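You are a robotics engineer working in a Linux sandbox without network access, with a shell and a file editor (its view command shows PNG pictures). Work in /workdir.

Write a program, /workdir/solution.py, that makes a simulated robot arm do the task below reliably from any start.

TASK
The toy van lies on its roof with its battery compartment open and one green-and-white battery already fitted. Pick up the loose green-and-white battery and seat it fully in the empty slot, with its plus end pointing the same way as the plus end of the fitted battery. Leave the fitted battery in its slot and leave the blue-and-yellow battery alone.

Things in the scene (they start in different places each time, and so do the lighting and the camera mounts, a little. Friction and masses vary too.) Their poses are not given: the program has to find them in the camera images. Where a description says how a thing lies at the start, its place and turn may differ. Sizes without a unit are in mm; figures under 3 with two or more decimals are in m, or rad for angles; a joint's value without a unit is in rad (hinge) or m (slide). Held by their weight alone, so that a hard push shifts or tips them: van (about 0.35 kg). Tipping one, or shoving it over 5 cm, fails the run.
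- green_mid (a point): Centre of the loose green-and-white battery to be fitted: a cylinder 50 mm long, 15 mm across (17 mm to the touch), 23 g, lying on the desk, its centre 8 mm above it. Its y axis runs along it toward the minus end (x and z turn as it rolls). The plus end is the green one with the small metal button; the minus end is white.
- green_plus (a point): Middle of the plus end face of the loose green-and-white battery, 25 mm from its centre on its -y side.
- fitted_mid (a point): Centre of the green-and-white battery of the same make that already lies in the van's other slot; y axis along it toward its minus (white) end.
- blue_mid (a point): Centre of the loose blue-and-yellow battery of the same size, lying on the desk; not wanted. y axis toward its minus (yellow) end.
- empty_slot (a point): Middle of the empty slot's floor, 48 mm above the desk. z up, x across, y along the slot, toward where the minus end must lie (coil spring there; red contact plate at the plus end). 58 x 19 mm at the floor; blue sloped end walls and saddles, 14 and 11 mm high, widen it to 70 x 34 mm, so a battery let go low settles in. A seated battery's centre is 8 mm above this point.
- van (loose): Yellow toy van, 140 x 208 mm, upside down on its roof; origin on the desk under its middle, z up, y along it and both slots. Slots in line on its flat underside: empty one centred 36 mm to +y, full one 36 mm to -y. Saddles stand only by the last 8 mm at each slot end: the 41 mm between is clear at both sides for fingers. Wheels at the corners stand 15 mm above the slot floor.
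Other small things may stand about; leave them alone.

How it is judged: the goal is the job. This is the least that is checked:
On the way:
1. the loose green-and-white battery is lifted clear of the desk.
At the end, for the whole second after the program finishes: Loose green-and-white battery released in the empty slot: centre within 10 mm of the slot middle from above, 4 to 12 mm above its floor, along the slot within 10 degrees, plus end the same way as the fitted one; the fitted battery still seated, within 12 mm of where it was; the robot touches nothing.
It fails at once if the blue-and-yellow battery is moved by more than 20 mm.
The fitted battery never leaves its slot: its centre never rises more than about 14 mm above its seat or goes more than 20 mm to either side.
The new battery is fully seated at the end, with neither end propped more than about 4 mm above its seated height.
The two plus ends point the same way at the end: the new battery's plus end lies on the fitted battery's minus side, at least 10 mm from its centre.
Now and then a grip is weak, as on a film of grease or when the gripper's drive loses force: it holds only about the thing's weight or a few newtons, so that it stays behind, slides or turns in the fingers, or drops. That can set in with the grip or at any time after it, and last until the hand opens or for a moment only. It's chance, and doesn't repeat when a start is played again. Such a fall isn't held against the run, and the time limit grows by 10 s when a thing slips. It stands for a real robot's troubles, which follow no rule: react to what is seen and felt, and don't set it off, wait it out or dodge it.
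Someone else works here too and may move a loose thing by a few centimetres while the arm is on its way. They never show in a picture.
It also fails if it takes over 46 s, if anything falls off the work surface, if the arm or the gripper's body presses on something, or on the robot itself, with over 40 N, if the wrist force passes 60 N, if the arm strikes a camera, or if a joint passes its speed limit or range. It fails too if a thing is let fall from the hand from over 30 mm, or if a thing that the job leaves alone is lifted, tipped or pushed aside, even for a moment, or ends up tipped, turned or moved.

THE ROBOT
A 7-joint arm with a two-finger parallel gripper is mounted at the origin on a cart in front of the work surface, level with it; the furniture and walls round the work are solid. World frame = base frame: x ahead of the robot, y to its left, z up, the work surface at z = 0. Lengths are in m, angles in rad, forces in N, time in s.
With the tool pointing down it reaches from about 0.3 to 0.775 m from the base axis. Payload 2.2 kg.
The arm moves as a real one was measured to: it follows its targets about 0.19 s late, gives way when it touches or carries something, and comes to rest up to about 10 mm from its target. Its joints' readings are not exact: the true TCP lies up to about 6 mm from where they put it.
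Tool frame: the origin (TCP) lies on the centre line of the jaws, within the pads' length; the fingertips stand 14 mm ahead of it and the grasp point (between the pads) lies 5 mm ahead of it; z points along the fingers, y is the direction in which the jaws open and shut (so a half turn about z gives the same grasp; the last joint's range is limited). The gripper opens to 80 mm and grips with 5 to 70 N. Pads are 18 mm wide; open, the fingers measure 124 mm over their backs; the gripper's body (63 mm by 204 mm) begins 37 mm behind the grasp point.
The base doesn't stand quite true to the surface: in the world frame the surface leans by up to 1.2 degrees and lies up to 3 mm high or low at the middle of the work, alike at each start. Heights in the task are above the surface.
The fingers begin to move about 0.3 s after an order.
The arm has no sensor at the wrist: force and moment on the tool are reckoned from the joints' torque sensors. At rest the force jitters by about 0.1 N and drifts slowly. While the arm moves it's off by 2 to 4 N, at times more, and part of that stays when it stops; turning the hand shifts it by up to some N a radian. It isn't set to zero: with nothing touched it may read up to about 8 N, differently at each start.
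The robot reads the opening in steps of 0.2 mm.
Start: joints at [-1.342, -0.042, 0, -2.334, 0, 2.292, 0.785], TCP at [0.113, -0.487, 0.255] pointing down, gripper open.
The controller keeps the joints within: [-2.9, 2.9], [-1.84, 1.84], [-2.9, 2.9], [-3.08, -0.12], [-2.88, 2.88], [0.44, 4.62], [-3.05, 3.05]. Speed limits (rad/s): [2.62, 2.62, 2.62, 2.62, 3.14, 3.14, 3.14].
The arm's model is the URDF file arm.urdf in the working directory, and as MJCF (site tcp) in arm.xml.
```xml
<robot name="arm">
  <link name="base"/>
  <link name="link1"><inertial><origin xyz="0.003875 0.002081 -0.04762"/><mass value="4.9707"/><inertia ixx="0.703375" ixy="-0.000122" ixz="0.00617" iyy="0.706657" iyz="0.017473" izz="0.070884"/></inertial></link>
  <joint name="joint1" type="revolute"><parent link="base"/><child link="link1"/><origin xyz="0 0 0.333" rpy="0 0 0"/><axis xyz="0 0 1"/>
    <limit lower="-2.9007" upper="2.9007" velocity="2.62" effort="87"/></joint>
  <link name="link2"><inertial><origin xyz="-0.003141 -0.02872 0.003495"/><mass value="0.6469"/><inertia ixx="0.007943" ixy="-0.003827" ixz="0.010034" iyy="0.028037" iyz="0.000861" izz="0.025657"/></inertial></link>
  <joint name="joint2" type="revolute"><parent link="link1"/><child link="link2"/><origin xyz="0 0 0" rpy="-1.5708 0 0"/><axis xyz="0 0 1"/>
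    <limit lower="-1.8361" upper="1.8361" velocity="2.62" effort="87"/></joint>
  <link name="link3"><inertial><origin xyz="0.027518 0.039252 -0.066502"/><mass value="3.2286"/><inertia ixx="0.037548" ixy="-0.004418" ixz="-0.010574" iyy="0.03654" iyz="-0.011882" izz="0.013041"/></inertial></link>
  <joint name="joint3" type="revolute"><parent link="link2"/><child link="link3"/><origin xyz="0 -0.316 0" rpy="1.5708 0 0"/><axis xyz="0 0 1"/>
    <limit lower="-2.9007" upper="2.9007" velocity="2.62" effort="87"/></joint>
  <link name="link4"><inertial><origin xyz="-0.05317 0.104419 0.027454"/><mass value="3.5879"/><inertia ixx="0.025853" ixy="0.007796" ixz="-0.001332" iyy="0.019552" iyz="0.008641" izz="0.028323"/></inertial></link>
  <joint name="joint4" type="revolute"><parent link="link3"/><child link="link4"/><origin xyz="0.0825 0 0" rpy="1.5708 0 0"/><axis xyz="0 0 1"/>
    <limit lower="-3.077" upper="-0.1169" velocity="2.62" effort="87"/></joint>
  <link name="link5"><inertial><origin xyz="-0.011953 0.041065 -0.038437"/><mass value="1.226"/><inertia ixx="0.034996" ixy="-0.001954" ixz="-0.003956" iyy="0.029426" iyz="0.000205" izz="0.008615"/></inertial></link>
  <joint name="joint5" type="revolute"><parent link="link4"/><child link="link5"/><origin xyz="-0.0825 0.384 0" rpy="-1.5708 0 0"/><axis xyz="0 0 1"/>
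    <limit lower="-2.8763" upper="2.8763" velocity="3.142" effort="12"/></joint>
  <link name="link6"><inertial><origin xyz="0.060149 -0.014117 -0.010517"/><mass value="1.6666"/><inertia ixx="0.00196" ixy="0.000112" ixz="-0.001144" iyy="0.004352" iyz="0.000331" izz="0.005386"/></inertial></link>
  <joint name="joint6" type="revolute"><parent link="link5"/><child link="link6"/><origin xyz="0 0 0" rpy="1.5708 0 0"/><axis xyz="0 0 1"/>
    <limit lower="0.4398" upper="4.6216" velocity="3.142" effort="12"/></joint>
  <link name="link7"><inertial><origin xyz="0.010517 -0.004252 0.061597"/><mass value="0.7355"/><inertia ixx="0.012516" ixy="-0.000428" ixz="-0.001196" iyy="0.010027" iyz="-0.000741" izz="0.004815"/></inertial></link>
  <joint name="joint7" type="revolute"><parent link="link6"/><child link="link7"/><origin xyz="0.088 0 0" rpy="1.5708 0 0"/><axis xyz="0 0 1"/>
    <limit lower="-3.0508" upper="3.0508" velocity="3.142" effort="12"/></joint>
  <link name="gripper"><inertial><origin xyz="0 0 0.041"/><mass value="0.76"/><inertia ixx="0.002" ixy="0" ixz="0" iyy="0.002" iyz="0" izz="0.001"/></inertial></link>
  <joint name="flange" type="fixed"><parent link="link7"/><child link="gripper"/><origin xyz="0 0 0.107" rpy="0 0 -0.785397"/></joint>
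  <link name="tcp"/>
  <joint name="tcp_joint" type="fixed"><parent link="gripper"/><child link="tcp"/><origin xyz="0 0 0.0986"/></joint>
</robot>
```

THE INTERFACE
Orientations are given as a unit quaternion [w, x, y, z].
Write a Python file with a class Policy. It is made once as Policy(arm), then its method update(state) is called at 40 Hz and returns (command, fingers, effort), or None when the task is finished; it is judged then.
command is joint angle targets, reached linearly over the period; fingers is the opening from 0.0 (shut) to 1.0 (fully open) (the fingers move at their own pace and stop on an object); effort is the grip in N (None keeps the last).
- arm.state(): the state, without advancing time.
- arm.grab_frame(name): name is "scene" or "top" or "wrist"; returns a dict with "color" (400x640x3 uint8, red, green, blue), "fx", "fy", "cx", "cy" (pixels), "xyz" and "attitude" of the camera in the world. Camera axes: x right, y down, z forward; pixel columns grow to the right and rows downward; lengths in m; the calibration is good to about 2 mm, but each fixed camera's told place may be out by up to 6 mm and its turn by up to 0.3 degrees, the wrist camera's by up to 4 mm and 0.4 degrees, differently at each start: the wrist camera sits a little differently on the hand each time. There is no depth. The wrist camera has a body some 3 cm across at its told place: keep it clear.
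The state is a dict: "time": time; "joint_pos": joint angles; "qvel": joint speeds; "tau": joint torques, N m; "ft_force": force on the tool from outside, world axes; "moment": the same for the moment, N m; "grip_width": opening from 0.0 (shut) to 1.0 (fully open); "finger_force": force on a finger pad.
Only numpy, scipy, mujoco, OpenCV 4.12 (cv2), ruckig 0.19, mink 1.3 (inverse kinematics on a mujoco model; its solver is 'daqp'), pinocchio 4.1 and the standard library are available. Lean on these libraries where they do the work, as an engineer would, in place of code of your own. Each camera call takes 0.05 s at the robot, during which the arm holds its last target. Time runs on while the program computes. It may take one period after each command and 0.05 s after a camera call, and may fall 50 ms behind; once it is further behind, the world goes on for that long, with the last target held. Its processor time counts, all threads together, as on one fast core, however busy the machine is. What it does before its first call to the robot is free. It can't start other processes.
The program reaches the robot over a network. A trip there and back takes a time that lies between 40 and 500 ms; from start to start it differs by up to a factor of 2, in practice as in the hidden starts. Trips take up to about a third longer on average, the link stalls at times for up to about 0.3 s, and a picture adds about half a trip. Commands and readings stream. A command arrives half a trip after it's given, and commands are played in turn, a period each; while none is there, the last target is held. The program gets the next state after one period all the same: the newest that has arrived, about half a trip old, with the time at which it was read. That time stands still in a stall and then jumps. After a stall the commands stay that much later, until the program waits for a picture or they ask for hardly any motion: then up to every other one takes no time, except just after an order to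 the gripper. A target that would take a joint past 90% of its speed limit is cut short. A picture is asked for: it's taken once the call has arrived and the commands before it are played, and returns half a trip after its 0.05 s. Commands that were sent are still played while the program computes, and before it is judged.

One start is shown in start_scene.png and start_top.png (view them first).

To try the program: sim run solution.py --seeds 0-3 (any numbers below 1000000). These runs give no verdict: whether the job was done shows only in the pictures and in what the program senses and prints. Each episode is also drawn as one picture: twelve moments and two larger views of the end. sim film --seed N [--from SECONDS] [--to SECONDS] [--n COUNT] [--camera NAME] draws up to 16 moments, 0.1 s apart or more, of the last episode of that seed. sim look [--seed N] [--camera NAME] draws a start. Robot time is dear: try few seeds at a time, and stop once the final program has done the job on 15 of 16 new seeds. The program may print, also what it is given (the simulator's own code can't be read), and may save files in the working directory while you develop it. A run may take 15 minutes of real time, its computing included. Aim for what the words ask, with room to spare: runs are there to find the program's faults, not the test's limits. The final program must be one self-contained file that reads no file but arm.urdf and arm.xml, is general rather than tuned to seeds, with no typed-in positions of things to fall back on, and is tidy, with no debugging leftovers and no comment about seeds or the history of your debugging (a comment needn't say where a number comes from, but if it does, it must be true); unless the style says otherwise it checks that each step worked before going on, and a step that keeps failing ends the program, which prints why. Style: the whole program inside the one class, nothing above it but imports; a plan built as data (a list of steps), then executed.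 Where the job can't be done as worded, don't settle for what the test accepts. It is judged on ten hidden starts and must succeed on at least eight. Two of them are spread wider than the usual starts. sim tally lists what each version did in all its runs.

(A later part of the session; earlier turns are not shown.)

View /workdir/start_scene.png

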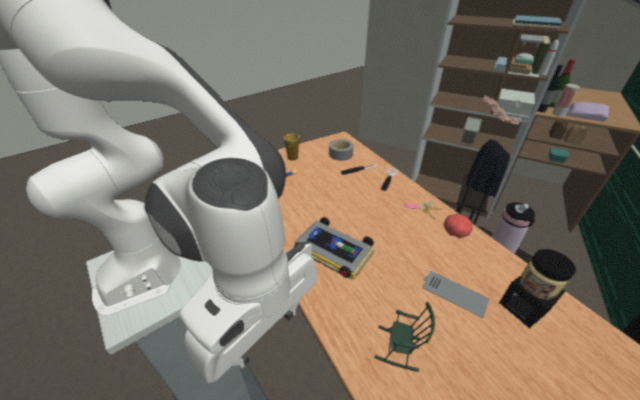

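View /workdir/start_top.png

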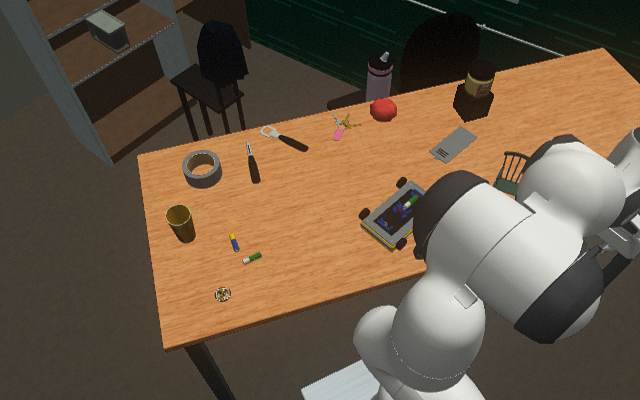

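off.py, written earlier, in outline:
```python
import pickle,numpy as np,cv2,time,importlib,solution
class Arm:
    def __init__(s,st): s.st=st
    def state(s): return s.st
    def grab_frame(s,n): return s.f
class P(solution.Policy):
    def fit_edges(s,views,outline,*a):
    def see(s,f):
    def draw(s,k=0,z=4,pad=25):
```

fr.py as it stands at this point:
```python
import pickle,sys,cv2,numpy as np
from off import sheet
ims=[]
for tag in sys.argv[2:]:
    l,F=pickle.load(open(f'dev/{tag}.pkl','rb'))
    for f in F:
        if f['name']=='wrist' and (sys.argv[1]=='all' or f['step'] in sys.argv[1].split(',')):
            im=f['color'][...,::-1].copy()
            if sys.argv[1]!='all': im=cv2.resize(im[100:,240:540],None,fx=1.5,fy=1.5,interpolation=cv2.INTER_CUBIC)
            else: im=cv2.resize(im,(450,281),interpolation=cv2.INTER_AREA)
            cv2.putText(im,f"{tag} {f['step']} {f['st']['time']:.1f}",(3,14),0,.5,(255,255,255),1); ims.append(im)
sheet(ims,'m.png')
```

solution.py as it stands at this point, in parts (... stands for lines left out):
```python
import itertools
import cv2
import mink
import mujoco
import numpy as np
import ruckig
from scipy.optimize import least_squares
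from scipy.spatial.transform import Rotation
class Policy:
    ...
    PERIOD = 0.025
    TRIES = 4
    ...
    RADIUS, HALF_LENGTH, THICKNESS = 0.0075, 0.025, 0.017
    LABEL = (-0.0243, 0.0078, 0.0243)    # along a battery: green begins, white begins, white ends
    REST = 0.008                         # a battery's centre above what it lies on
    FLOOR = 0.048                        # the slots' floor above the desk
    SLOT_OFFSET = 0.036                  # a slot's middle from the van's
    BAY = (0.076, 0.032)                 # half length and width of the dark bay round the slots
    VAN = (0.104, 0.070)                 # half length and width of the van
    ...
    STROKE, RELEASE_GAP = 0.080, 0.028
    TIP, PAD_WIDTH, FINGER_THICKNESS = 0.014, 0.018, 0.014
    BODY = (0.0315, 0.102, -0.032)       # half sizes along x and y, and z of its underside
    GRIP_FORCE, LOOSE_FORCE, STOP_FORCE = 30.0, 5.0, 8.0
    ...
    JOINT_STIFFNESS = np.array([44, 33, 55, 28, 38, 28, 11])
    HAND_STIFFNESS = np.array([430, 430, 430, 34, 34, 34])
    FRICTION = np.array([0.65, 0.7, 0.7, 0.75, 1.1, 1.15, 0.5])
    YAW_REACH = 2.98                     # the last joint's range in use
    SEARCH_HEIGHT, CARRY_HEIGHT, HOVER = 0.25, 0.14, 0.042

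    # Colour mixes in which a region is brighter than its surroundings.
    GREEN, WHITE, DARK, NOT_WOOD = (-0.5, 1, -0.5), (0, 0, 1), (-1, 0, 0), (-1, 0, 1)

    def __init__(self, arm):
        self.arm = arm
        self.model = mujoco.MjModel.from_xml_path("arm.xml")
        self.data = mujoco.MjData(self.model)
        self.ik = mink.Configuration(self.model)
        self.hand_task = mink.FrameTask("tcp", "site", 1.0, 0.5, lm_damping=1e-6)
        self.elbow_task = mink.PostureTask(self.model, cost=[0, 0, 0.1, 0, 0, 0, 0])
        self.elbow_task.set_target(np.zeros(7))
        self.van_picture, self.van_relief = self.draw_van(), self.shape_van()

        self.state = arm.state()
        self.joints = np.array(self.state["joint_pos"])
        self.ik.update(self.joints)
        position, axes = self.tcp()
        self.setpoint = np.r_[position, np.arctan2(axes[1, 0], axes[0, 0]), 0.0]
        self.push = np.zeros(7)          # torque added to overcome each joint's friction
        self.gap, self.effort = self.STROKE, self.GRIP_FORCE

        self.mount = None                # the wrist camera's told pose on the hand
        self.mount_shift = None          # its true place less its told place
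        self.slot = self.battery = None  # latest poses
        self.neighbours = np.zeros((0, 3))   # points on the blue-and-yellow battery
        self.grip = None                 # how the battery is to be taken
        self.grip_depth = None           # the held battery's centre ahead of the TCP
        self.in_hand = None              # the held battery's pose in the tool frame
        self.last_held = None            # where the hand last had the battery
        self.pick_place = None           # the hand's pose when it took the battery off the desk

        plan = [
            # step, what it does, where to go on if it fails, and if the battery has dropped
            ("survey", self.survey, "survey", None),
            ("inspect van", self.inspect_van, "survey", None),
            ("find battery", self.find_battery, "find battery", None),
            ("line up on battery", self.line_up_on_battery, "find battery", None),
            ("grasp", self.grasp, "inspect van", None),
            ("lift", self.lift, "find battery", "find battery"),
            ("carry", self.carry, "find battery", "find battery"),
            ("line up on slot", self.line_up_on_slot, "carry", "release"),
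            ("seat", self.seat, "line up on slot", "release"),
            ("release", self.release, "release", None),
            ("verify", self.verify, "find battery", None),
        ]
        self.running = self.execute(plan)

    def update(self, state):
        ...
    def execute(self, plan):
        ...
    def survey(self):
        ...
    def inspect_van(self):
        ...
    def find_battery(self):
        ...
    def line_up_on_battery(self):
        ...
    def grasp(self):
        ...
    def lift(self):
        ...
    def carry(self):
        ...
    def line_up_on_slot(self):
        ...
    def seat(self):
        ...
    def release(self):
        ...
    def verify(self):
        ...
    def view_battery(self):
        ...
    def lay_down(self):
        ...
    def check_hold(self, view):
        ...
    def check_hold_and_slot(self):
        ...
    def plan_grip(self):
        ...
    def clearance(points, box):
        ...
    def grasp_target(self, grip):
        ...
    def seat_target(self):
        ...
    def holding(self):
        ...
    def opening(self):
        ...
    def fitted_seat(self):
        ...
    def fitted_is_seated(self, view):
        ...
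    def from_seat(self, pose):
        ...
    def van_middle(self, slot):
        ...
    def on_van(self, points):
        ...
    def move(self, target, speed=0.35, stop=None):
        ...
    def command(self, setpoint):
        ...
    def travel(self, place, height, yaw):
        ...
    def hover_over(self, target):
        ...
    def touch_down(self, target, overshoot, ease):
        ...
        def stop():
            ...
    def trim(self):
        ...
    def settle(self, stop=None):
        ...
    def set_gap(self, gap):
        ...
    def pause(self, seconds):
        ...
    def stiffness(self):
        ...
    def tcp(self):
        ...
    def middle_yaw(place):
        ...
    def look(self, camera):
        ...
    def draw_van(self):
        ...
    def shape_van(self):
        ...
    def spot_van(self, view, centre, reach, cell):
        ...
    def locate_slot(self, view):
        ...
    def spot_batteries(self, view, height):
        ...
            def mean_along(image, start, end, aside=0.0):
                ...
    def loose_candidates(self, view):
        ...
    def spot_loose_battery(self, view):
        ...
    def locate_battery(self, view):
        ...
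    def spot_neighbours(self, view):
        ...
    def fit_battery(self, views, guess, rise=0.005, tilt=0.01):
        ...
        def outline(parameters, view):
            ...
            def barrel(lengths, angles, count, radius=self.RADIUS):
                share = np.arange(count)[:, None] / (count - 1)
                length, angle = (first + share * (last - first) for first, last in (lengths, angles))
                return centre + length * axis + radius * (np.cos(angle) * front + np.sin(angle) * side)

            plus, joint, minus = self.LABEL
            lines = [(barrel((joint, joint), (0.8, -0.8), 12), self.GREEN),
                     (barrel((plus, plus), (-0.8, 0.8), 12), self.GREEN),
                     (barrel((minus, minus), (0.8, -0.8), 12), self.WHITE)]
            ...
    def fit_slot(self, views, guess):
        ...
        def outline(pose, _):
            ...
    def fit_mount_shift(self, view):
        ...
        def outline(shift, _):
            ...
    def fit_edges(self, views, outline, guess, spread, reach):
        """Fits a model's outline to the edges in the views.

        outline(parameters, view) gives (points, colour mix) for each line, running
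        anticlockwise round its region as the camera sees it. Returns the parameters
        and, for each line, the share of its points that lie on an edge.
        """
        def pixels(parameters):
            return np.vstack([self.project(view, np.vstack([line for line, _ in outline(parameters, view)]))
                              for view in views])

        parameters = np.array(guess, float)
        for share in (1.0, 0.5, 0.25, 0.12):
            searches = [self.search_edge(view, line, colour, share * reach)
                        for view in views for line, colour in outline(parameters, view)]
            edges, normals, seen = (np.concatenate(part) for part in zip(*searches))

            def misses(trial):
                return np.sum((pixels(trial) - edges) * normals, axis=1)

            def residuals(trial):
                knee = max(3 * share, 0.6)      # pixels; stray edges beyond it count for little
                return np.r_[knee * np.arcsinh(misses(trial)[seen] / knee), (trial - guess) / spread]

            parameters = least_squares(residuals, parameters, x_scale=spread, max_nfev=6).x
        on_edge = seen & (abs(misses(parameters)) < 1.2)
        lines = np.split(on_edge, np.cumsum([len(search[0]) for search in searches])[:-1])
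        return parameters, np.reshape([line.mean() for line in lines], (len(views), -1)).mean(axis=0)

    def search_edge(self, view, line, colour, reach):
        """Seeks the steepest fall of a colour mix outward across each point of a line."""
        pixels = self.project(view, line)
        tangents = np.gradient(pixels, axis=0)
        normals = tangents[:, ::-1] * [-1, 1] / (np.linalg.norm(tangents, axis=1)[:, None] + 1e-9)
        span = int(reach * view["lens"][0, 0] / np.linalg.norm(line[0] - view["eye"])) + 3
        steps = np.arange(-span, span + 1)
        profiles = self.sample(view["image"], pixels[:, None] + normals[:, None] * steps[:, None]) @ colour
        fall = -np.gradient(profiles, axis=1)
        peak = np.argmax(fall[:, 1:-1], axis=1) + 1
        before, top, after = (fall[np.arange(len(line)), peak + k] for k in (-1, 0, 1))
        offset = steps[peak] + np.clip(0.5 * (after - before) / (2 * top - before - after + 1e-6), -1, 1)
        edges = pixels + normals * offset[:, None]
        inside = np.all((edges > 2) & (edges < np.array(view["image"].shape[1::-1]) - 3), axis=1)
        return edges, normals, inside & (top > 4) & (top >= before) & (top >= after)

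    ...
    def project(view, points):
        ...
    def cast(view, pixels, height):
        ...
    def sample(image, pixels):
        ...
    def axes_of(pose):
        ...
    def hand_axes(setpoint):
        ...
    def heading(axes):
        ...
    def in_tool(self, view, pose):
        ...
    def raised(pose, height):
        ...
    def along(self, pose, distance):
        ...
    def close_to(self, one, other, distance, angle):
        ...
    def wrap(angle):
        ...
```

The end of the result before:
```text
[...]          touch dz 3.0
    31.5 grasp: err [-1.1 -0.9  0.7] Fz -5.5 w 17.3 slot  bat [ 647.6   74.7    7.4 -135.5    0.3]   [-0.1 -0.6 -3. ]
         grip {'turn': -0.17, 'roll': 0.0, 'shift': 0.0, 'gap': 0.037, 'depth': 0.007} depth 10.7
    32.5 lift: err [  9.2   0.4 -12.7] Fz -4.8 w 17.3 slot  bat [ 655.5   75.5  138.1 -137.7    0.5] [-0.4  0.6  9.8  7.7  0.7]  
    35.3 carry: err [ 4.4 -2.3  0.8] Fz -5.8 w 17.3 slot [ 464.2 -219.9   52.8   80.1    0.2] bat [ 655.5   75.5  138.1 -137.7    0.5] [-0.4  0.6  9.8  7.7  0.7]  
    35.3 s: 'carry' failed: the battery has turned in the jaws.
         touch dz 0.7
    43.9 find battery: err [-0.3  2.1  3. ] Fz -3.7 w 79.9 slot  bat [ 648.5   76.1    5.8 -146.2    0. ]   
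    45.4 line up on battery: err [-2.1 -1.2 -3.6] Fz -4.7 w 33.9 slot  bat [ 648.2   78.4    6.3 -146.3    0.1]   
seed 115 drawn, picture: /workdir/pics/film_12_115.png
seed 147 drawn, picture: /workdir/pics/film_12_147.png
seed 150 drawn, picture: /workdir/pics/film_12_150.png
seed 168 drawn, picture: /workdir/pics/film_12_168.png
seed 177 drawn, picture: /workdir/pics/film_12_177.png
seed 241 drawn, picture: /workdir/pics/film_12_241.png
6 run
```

```bash
cd /workdir; ls dev; python3 fr.py "grasp,lift,carry" 6cd7 f386 3fd8
```

View /workdir/m.png

```text
3fd8.pkl
4465.pkl
496f.pkl
5b13.pkl
6cd7.pkl
75ea.pkl
b932.pkl
c6f5.pkl
f24e.pkl
f386.pkl
lay.pkl
p0.pkl
p1.pkl
par.npy
v1.py
```

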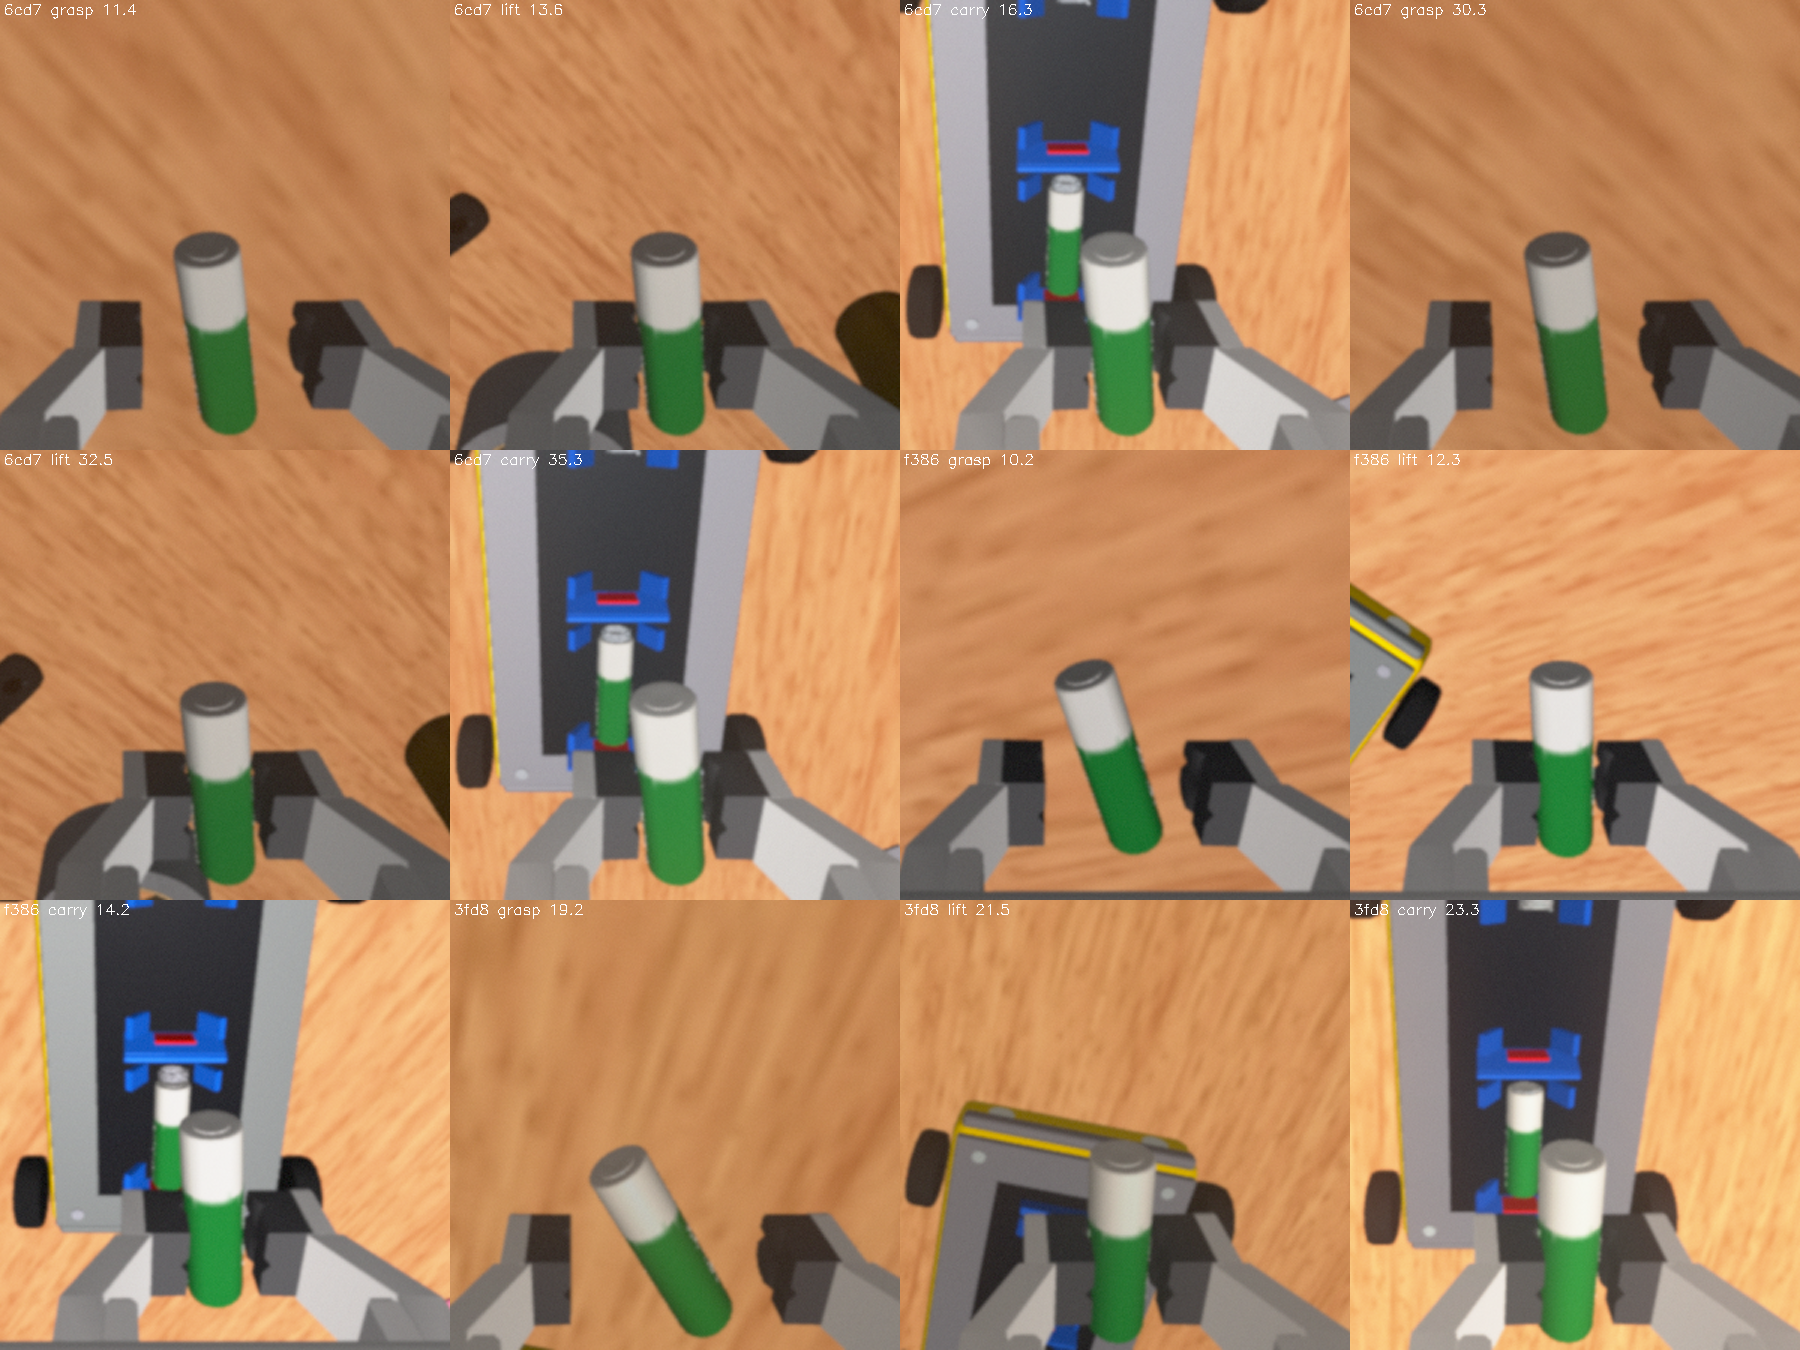

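```bash
cd /workdir; python3 - <<'E'
s=open('solution.py').read()
def rep(a,b):
    global s
    assert a in s,a; s=s.replace(a,b)
i=s.index("        fall = -np.gradient"); j=s.index("        offset = steps[peak]")
s=s[:i]+'''        fall = -np.gradient(profiles, axis=1)
        inner = fall[:, 1:-1]
        peaks = np.where((inner >= fall[:, :-2]) & (inner >= fall[:, 2:]), inner, 0)
        peak = np.argmax(peaks >= self.FIRST * peaks.max(axis=1, keepdims=True), axis=1) + 1
        before, top, after = (fall[np.arange(len(line)), peak + k] for k in (-1, 0, 1))
'''+s[j:]
rep("Seeks the steepest fall of a colour mix outward across each point of a line.","Seeks the first steep fall of a colour mix outward across each point of a line.")
rep("    TRIES = 4\n","    TRIES = 4\n    FIRST = 0.5\n")
open('solution.py','w').write(s)
E
cat > t8.py <<'E'
from off import *
import sys
from multiprocessing import Pool
tags='3fd8 4465 5b13 6cd7 75ea b932 f24e f386'.split()
def one(a):
    tag,first=a; rng=np.random.default_rng(0)
    l,F=pickle.load(open(f'dev/{tag}.pkl','rb')); p=P(Arm(F[0]['st'])); p.verbose=False; p.FIRST=first; out=[]; ref=None; so=[]
    for f in F:
        if f['name']!='wrist': continue
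        v=p.see(f)
        if f['step'] in('lift','carry','line up on slot','seat'):
            pos,ax=v['hand']
            if f['step']=='lift':
                q=p.fit_battery([v],np.r_[pos+.011*ax[:,2],p.heading(ax)],rise=.003,tilt=.02); ref=p.in_tool(v,q)
            r=[]
            for k in range(16):
                sc=(k>=8)
                g=np.r_[pos+ax@(ref[:3]+[rng.uniform(-1,1)*(.002+.005*sc),rng.uniform(-.001,.001),0]),p.heading(ax)+ref[3:]+rng.uniform(-1,1,2)*(.03+.1*sc)]
                q=p.fit_battery([v],g,rise=.0015,tilt=.15)
                r.append(q is not None and np.linalg.norm(p.in_tool(v,q)[:3]-ref[:3])<.0015 and abs(p.in_tool(v,q)[3:]-ref[3:]).max()<.05)
            out.append((f['step'],np.mean(r[:8]),np.mean(r[8:])))
    return out
for first in (1,.7,.5,.35):
    with Pool(4) as Q: R=sum(Q.map(one,[(t,first) for t in tags]),[])
    print(first,{k:np.mean([r[1:] for r in R if r[0]==k],0).round(2).tolist() for k in('lift','carry','line up on slot','seat')})
E
OMP_NUM_THREADS=1 python3 t8.py
```

```text
1 {'lift': [1.0, 1.0], 'carry': [0.35, 0.53], 'line up on slot': [0.86, 0.86], 'seat': [0.86, 0.73]}
0.7 {'lift': [1.0, 1.0], 'carry': [0.5, 0.54], 'line up on slot': [0.86, 0.86], 'seat': [0.86, 0.88]}
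0.5 {'lift': [1.0, 1.0], 'carry': [0.54, 0.6], 'line up on slot': [0.86, 0.86], 'seat': [0.86, 0.88]}
0.35 {'lift': [0.97, 1.0], 'carry': [0.76, 0.75], 'line up on slot': [0.86, 0.84], 'seat': [0.86, 0.88]}
```

```bash
cd /workdir; cat > t9.py <<'E'
from off import *
ims=[]
for tag in '3fd8 4465 6cd7 b932 f24e f386 5b13'.split():
    l,F=pickle.load(open(f'dev/{tag}.pkl','rb')); p=P(Arm(F[0]['st'])); p.verbose=False; p.FIRST=.35
    for f in F:
        if f['name']!='wrist': continue
        v=p.see(f)
        if f['step'] in('lift','carry','line up on slot','seat') and f['st']['time']<30:
            pos,ax=v['hand']
            if f['step']=='lift':
                q=p.fit_battery([v],np.r_[pos+.011*ax[:,2],p.heading(ax)],rise=.003,tilt=.02); ref=p.in_tool(v,q)
            print(tag,f['step']); p.verbose=True
            q=p.fit_battery([v],np.r_[pos+ax@ref[:3],p.heading(ax)+ref[3:]],rise=.0015,tilt=.15); p.verbose=False
            if q is not None: print('      ',(p.in_tool(v,q)-ref)*[1000,1000,1000,57,57])
            ims.append(p.draw(z=3,pad=14))
sheet(ims,'m.png')
E
python3 t9.py | sed 's/fit fit_battery \[[^]]*\]//'
```

View /workdir/m.png

```text
3fd8 lift
    [0.75 0.75 0.75 0.9  0.4  1.   0.1 ] 0.071
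       [ 0.0929 -0.0153 -0.0917  0.0001  0.0851]
3fd8 carry
    [1.   0.83 1.   0.6  0.5  1.   0.8 ] 0.065
       [ 0.6527 -0.553  -0.3421  1.21    0.1163]
3fd8 line up on slot
    [1.  0.5 1.  0.9 0.5 1.  1. ] 0.077
       [ 0.7553 -0.4531 -0.4612  1.477   0.1365]
3fd8 seat
    [1.   0.75 1.   0.9  0.4  1.   1.  ] 0.077
       [ 0.6158 -0.5187 -0.4289  1.2048 -0.2072]
4465 lift
    [1.   0.92 1.   0.8  0.2  0.9  1.  ] 0.073
       [ 0.6647 -0.1778 -0.689   0.0556  0.5931]
4465 carry
    [1.   0.92 1.   0.7  0.2  0.9  0.9 ] 0.068
       [ 0.5233 -0.4057 -0.4738  0.3603  0.4781]
4465 line up on slot
    [1.   0.67 1.   0.8  0.3  1.   1.  ] 0.048
       [ 0.2362  0.0255 -0.3511  0.7915 -0.082 ]
4465 seat
    [1.   0.92 1.   0.8  0.1  1.   1.  ] 0.05
       [-0.1868 -0.0323 -0.0478  0.227  -0.7264]
6cd7 lift
    [1.   1.   0.92 0.9  0.9  1.   0.9 ] 0.049
       [ 0.6603 -0.1741 -0.6534  0.046   0.4662]
6cd7 carry
    [1.   1.   0.92 0.9  0.9  0.9  0.6 ] 0.05
       [ 0.9318 -0.7157 -0.9736  0.916   0.4044]
b932 lift
    [0.5  0.42 0.42 1.   0.6  1.   0.4 ] 0.041
       [-0.5422  0.2467  0.4442 -0.4956 -0.1503]
b932 carry
    [1.   0.58 1.   0.8  0.5  0.6  0.4 ] 0.049
       [-0.114  -0.718   0.5572  2.1086  0.1878]
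b932 line up on slot
    [1.   0.25 1.   0.9  0.5  1.   1.  ] 0.074
       [ 0.9147 -0.8815 -0.2103  2.7208  1.3289]
b932 seat
    [1.   0.17 1.   0.9  0.5  1.   1.  ] 0.074
       [ 0.4224 -0.8068 -0.1369  2.3885 -0.0387]
f24e lift
    [0.58 0.83 0.33 1.   0.6  1.   0.3 ] 0.073
       [-0.8596  0.6444  0.6171 -1.7235  0.011 ]
f24e carry
    [0.92 0.83 1.   0.9  0.5  0.9  0.6 ] 0.075
       [-0.372  -0.174   0.6123  0.5593 -0.2499]
f24e line up on slot
    [1.   0.67 1.   0.9  0.5  1.   1.  ] 0.076
       [-0.1272 -0.2439  0.3346  1.0126 -0.2171]
f24e seat
    [1.  0.5 1.  0.9 0.5 1.  1. ] 0.075
       [-0.1604 -0.3095  0.3351  0.8105 -0.2849]
f386 lift
    [1.  1.  1.  1.  0.6 1.  0.9] 0.076
       [ 0.7242 -0.1835 -0.7836  0.0237  0.6417]
f386 carry
    [1.  1.  1.  0.9 0.5 0.9 1. ] 0.074
       [ 0.5967 -0.2461 -0.6007  0.591  -0.3142]
f386 line up on slot
    [1.  0.5 1.  0.9 0.5 0.8 1. ] 0.073
       [ 0.4556 -0.1563 -0.6123  0.4982 -0.7186]
f386 seat
    [1.  1.  1.  0.9 0.5 1.  1. ] 0.074
       [ 0.4253 -0.1788 -0.6017  0.3139 -0.8117]
5b13 lift
    [0.75 0.83 0.58 1.   0.5  1.   0.7 ] 0.073
       [ 0.4116 -0.1153 -0.3886  0.0405  0.4046]
5b13 carry
    [1.   0.75 0.83 0.6  0.5  0.9  0.6 ] 0.071
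       [ 1.2848 -0.9826 -1.0576  1.7006  0.3287]
5b13 line up on slot
    [1.   0.67 0.92 0.9  0.5  1.   1.  ] 0.072
       [ 1.1083 -0.8686 -1.0314  1.4786 -0.0728]
5b13 seat
    [1.   0.83 1.   0.8  0.3  1.   1.  ] 0.072
       [ 0.9419 -0.9675 -0.9877  1.0573 -0.4214]
```

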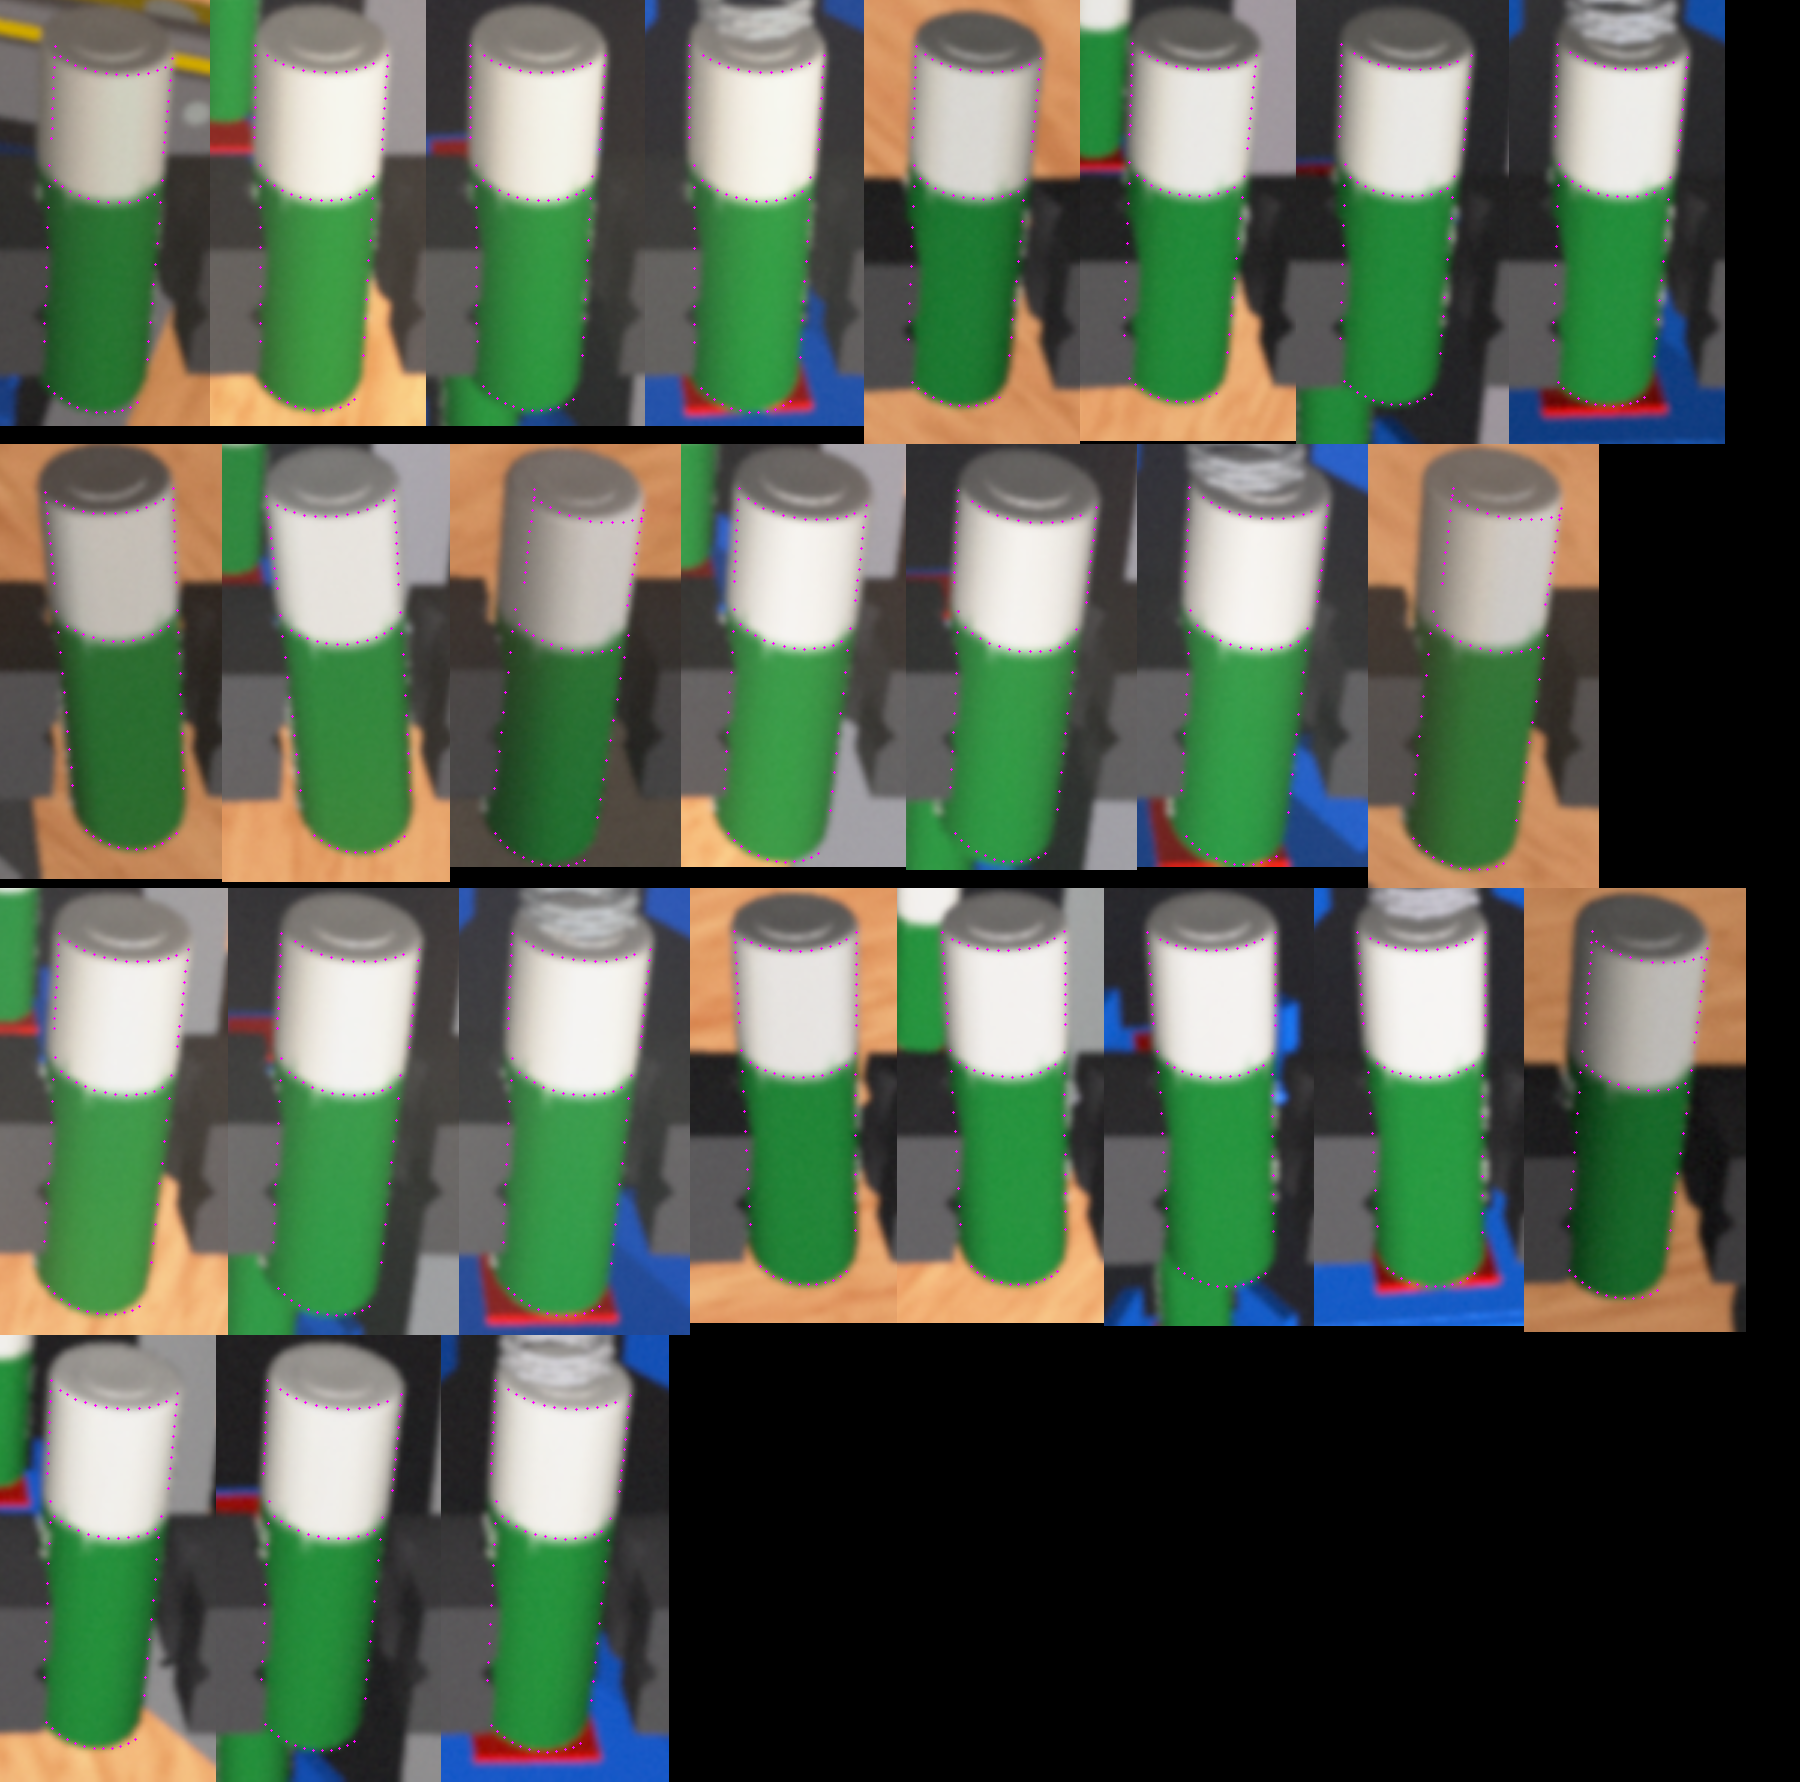

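```bash
cd /workdir; python3 - <<'E'
s=open('solution.py').read()
def rep(a,b):
    global s
    assert a in s,a; s=s.replace(a,b)
rep("    GREEN, WHITE, DARK, NOT_WOOD = (-0.5, 1, -0.5), (0, 0, 1), (-1, 0, 0), (-1, 0, 1)\n","    GREEN, BRIGHT, WHITE = (-0.5, 1, -0.5), (0, 0, 1), (-0.6, 0, 1)\n    DARK, NOT_WOOD = (-1, 0, 0), (-1, 0, 1)\n")
rep("(0.8, -0.8), 12), self.WHITE)","(0.8, -0.8), 12), self.BRIGHT)")
rep("abs(misses(parameters)) < 1.2","abs(misses(parameters)) < 1.7")
open('solution.py','w').write(s)
s=open('t8.py').read()
s=s.replace("<.0015 and","<.002 and").replace("max()<.05","max()<.07").replace("(1,.7,.5,.35)","(.5,.35,.25)")
s=s.replace("        if f['step'] in('lift','carry'","""        if f['step']=='inspect van': p.slot=p.spot_van(v,v['eye'][:2],.2,.004)[1]; assert p.locate_slot(v); assert p.fitted_is_seated(v)
        if f['step'] in('find battery','line up on battery','grasp'):
            if f['step']!='grasp': assert p.locate_battery(v)
            r=[]
            for k in range(16):
                q=p.fit_battery([v],p.battery+rng.uniform(-1,1,5)*[.002,.002,.002,.08,0]*(1+(k>=8)))
                r.append(q is not None and np.linalg.norm(q[:3]-p.battery[:3])<.003)
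            out.append((f['step'],np.mean(r[:8]),np.mean(r[8:])))
        if f['step'] in('lift','carry'""").replace("for k in('lift',","for k in('find battery','line up on battery','grasp','lift',")
open('t8.py','w').write(s)
E
OMP_NUM_THREADS=1 python3 t8.py
```

```text
0.5 {'find battery': [1.0, 1.0], 'line up on battery': [1.0, 1.0], 'grasp': [1.0, 1.0], 'lift': [1.0, 1.0], 'carry': [0.51, 0.68], 'line up on slot': [1.0, 0.96], 'seat': [1.0, 1.0]}
0.35 {'find battery': [1.0, 1.0], 'line up on battery': [1.0, 1.0], 'grasp': [1.0, 1.0], 'lift': [1.0, 1.0], 'carry': [0.6, 0.79], 'line up on slot': [1.0, 0.96], 'seat': [1.0, 1.0]}
0.25 {'find battery': [1.0, 1.0], 'line up on battery': [1.0, 1.0], 'grasp': [1.0, 1.0], 'lift': [1.0, 1.0], 'carry': [0.94, 0.93], 'line up on slot': [1.0, 0.96], 'seat': [1.0, 1.0]}
```

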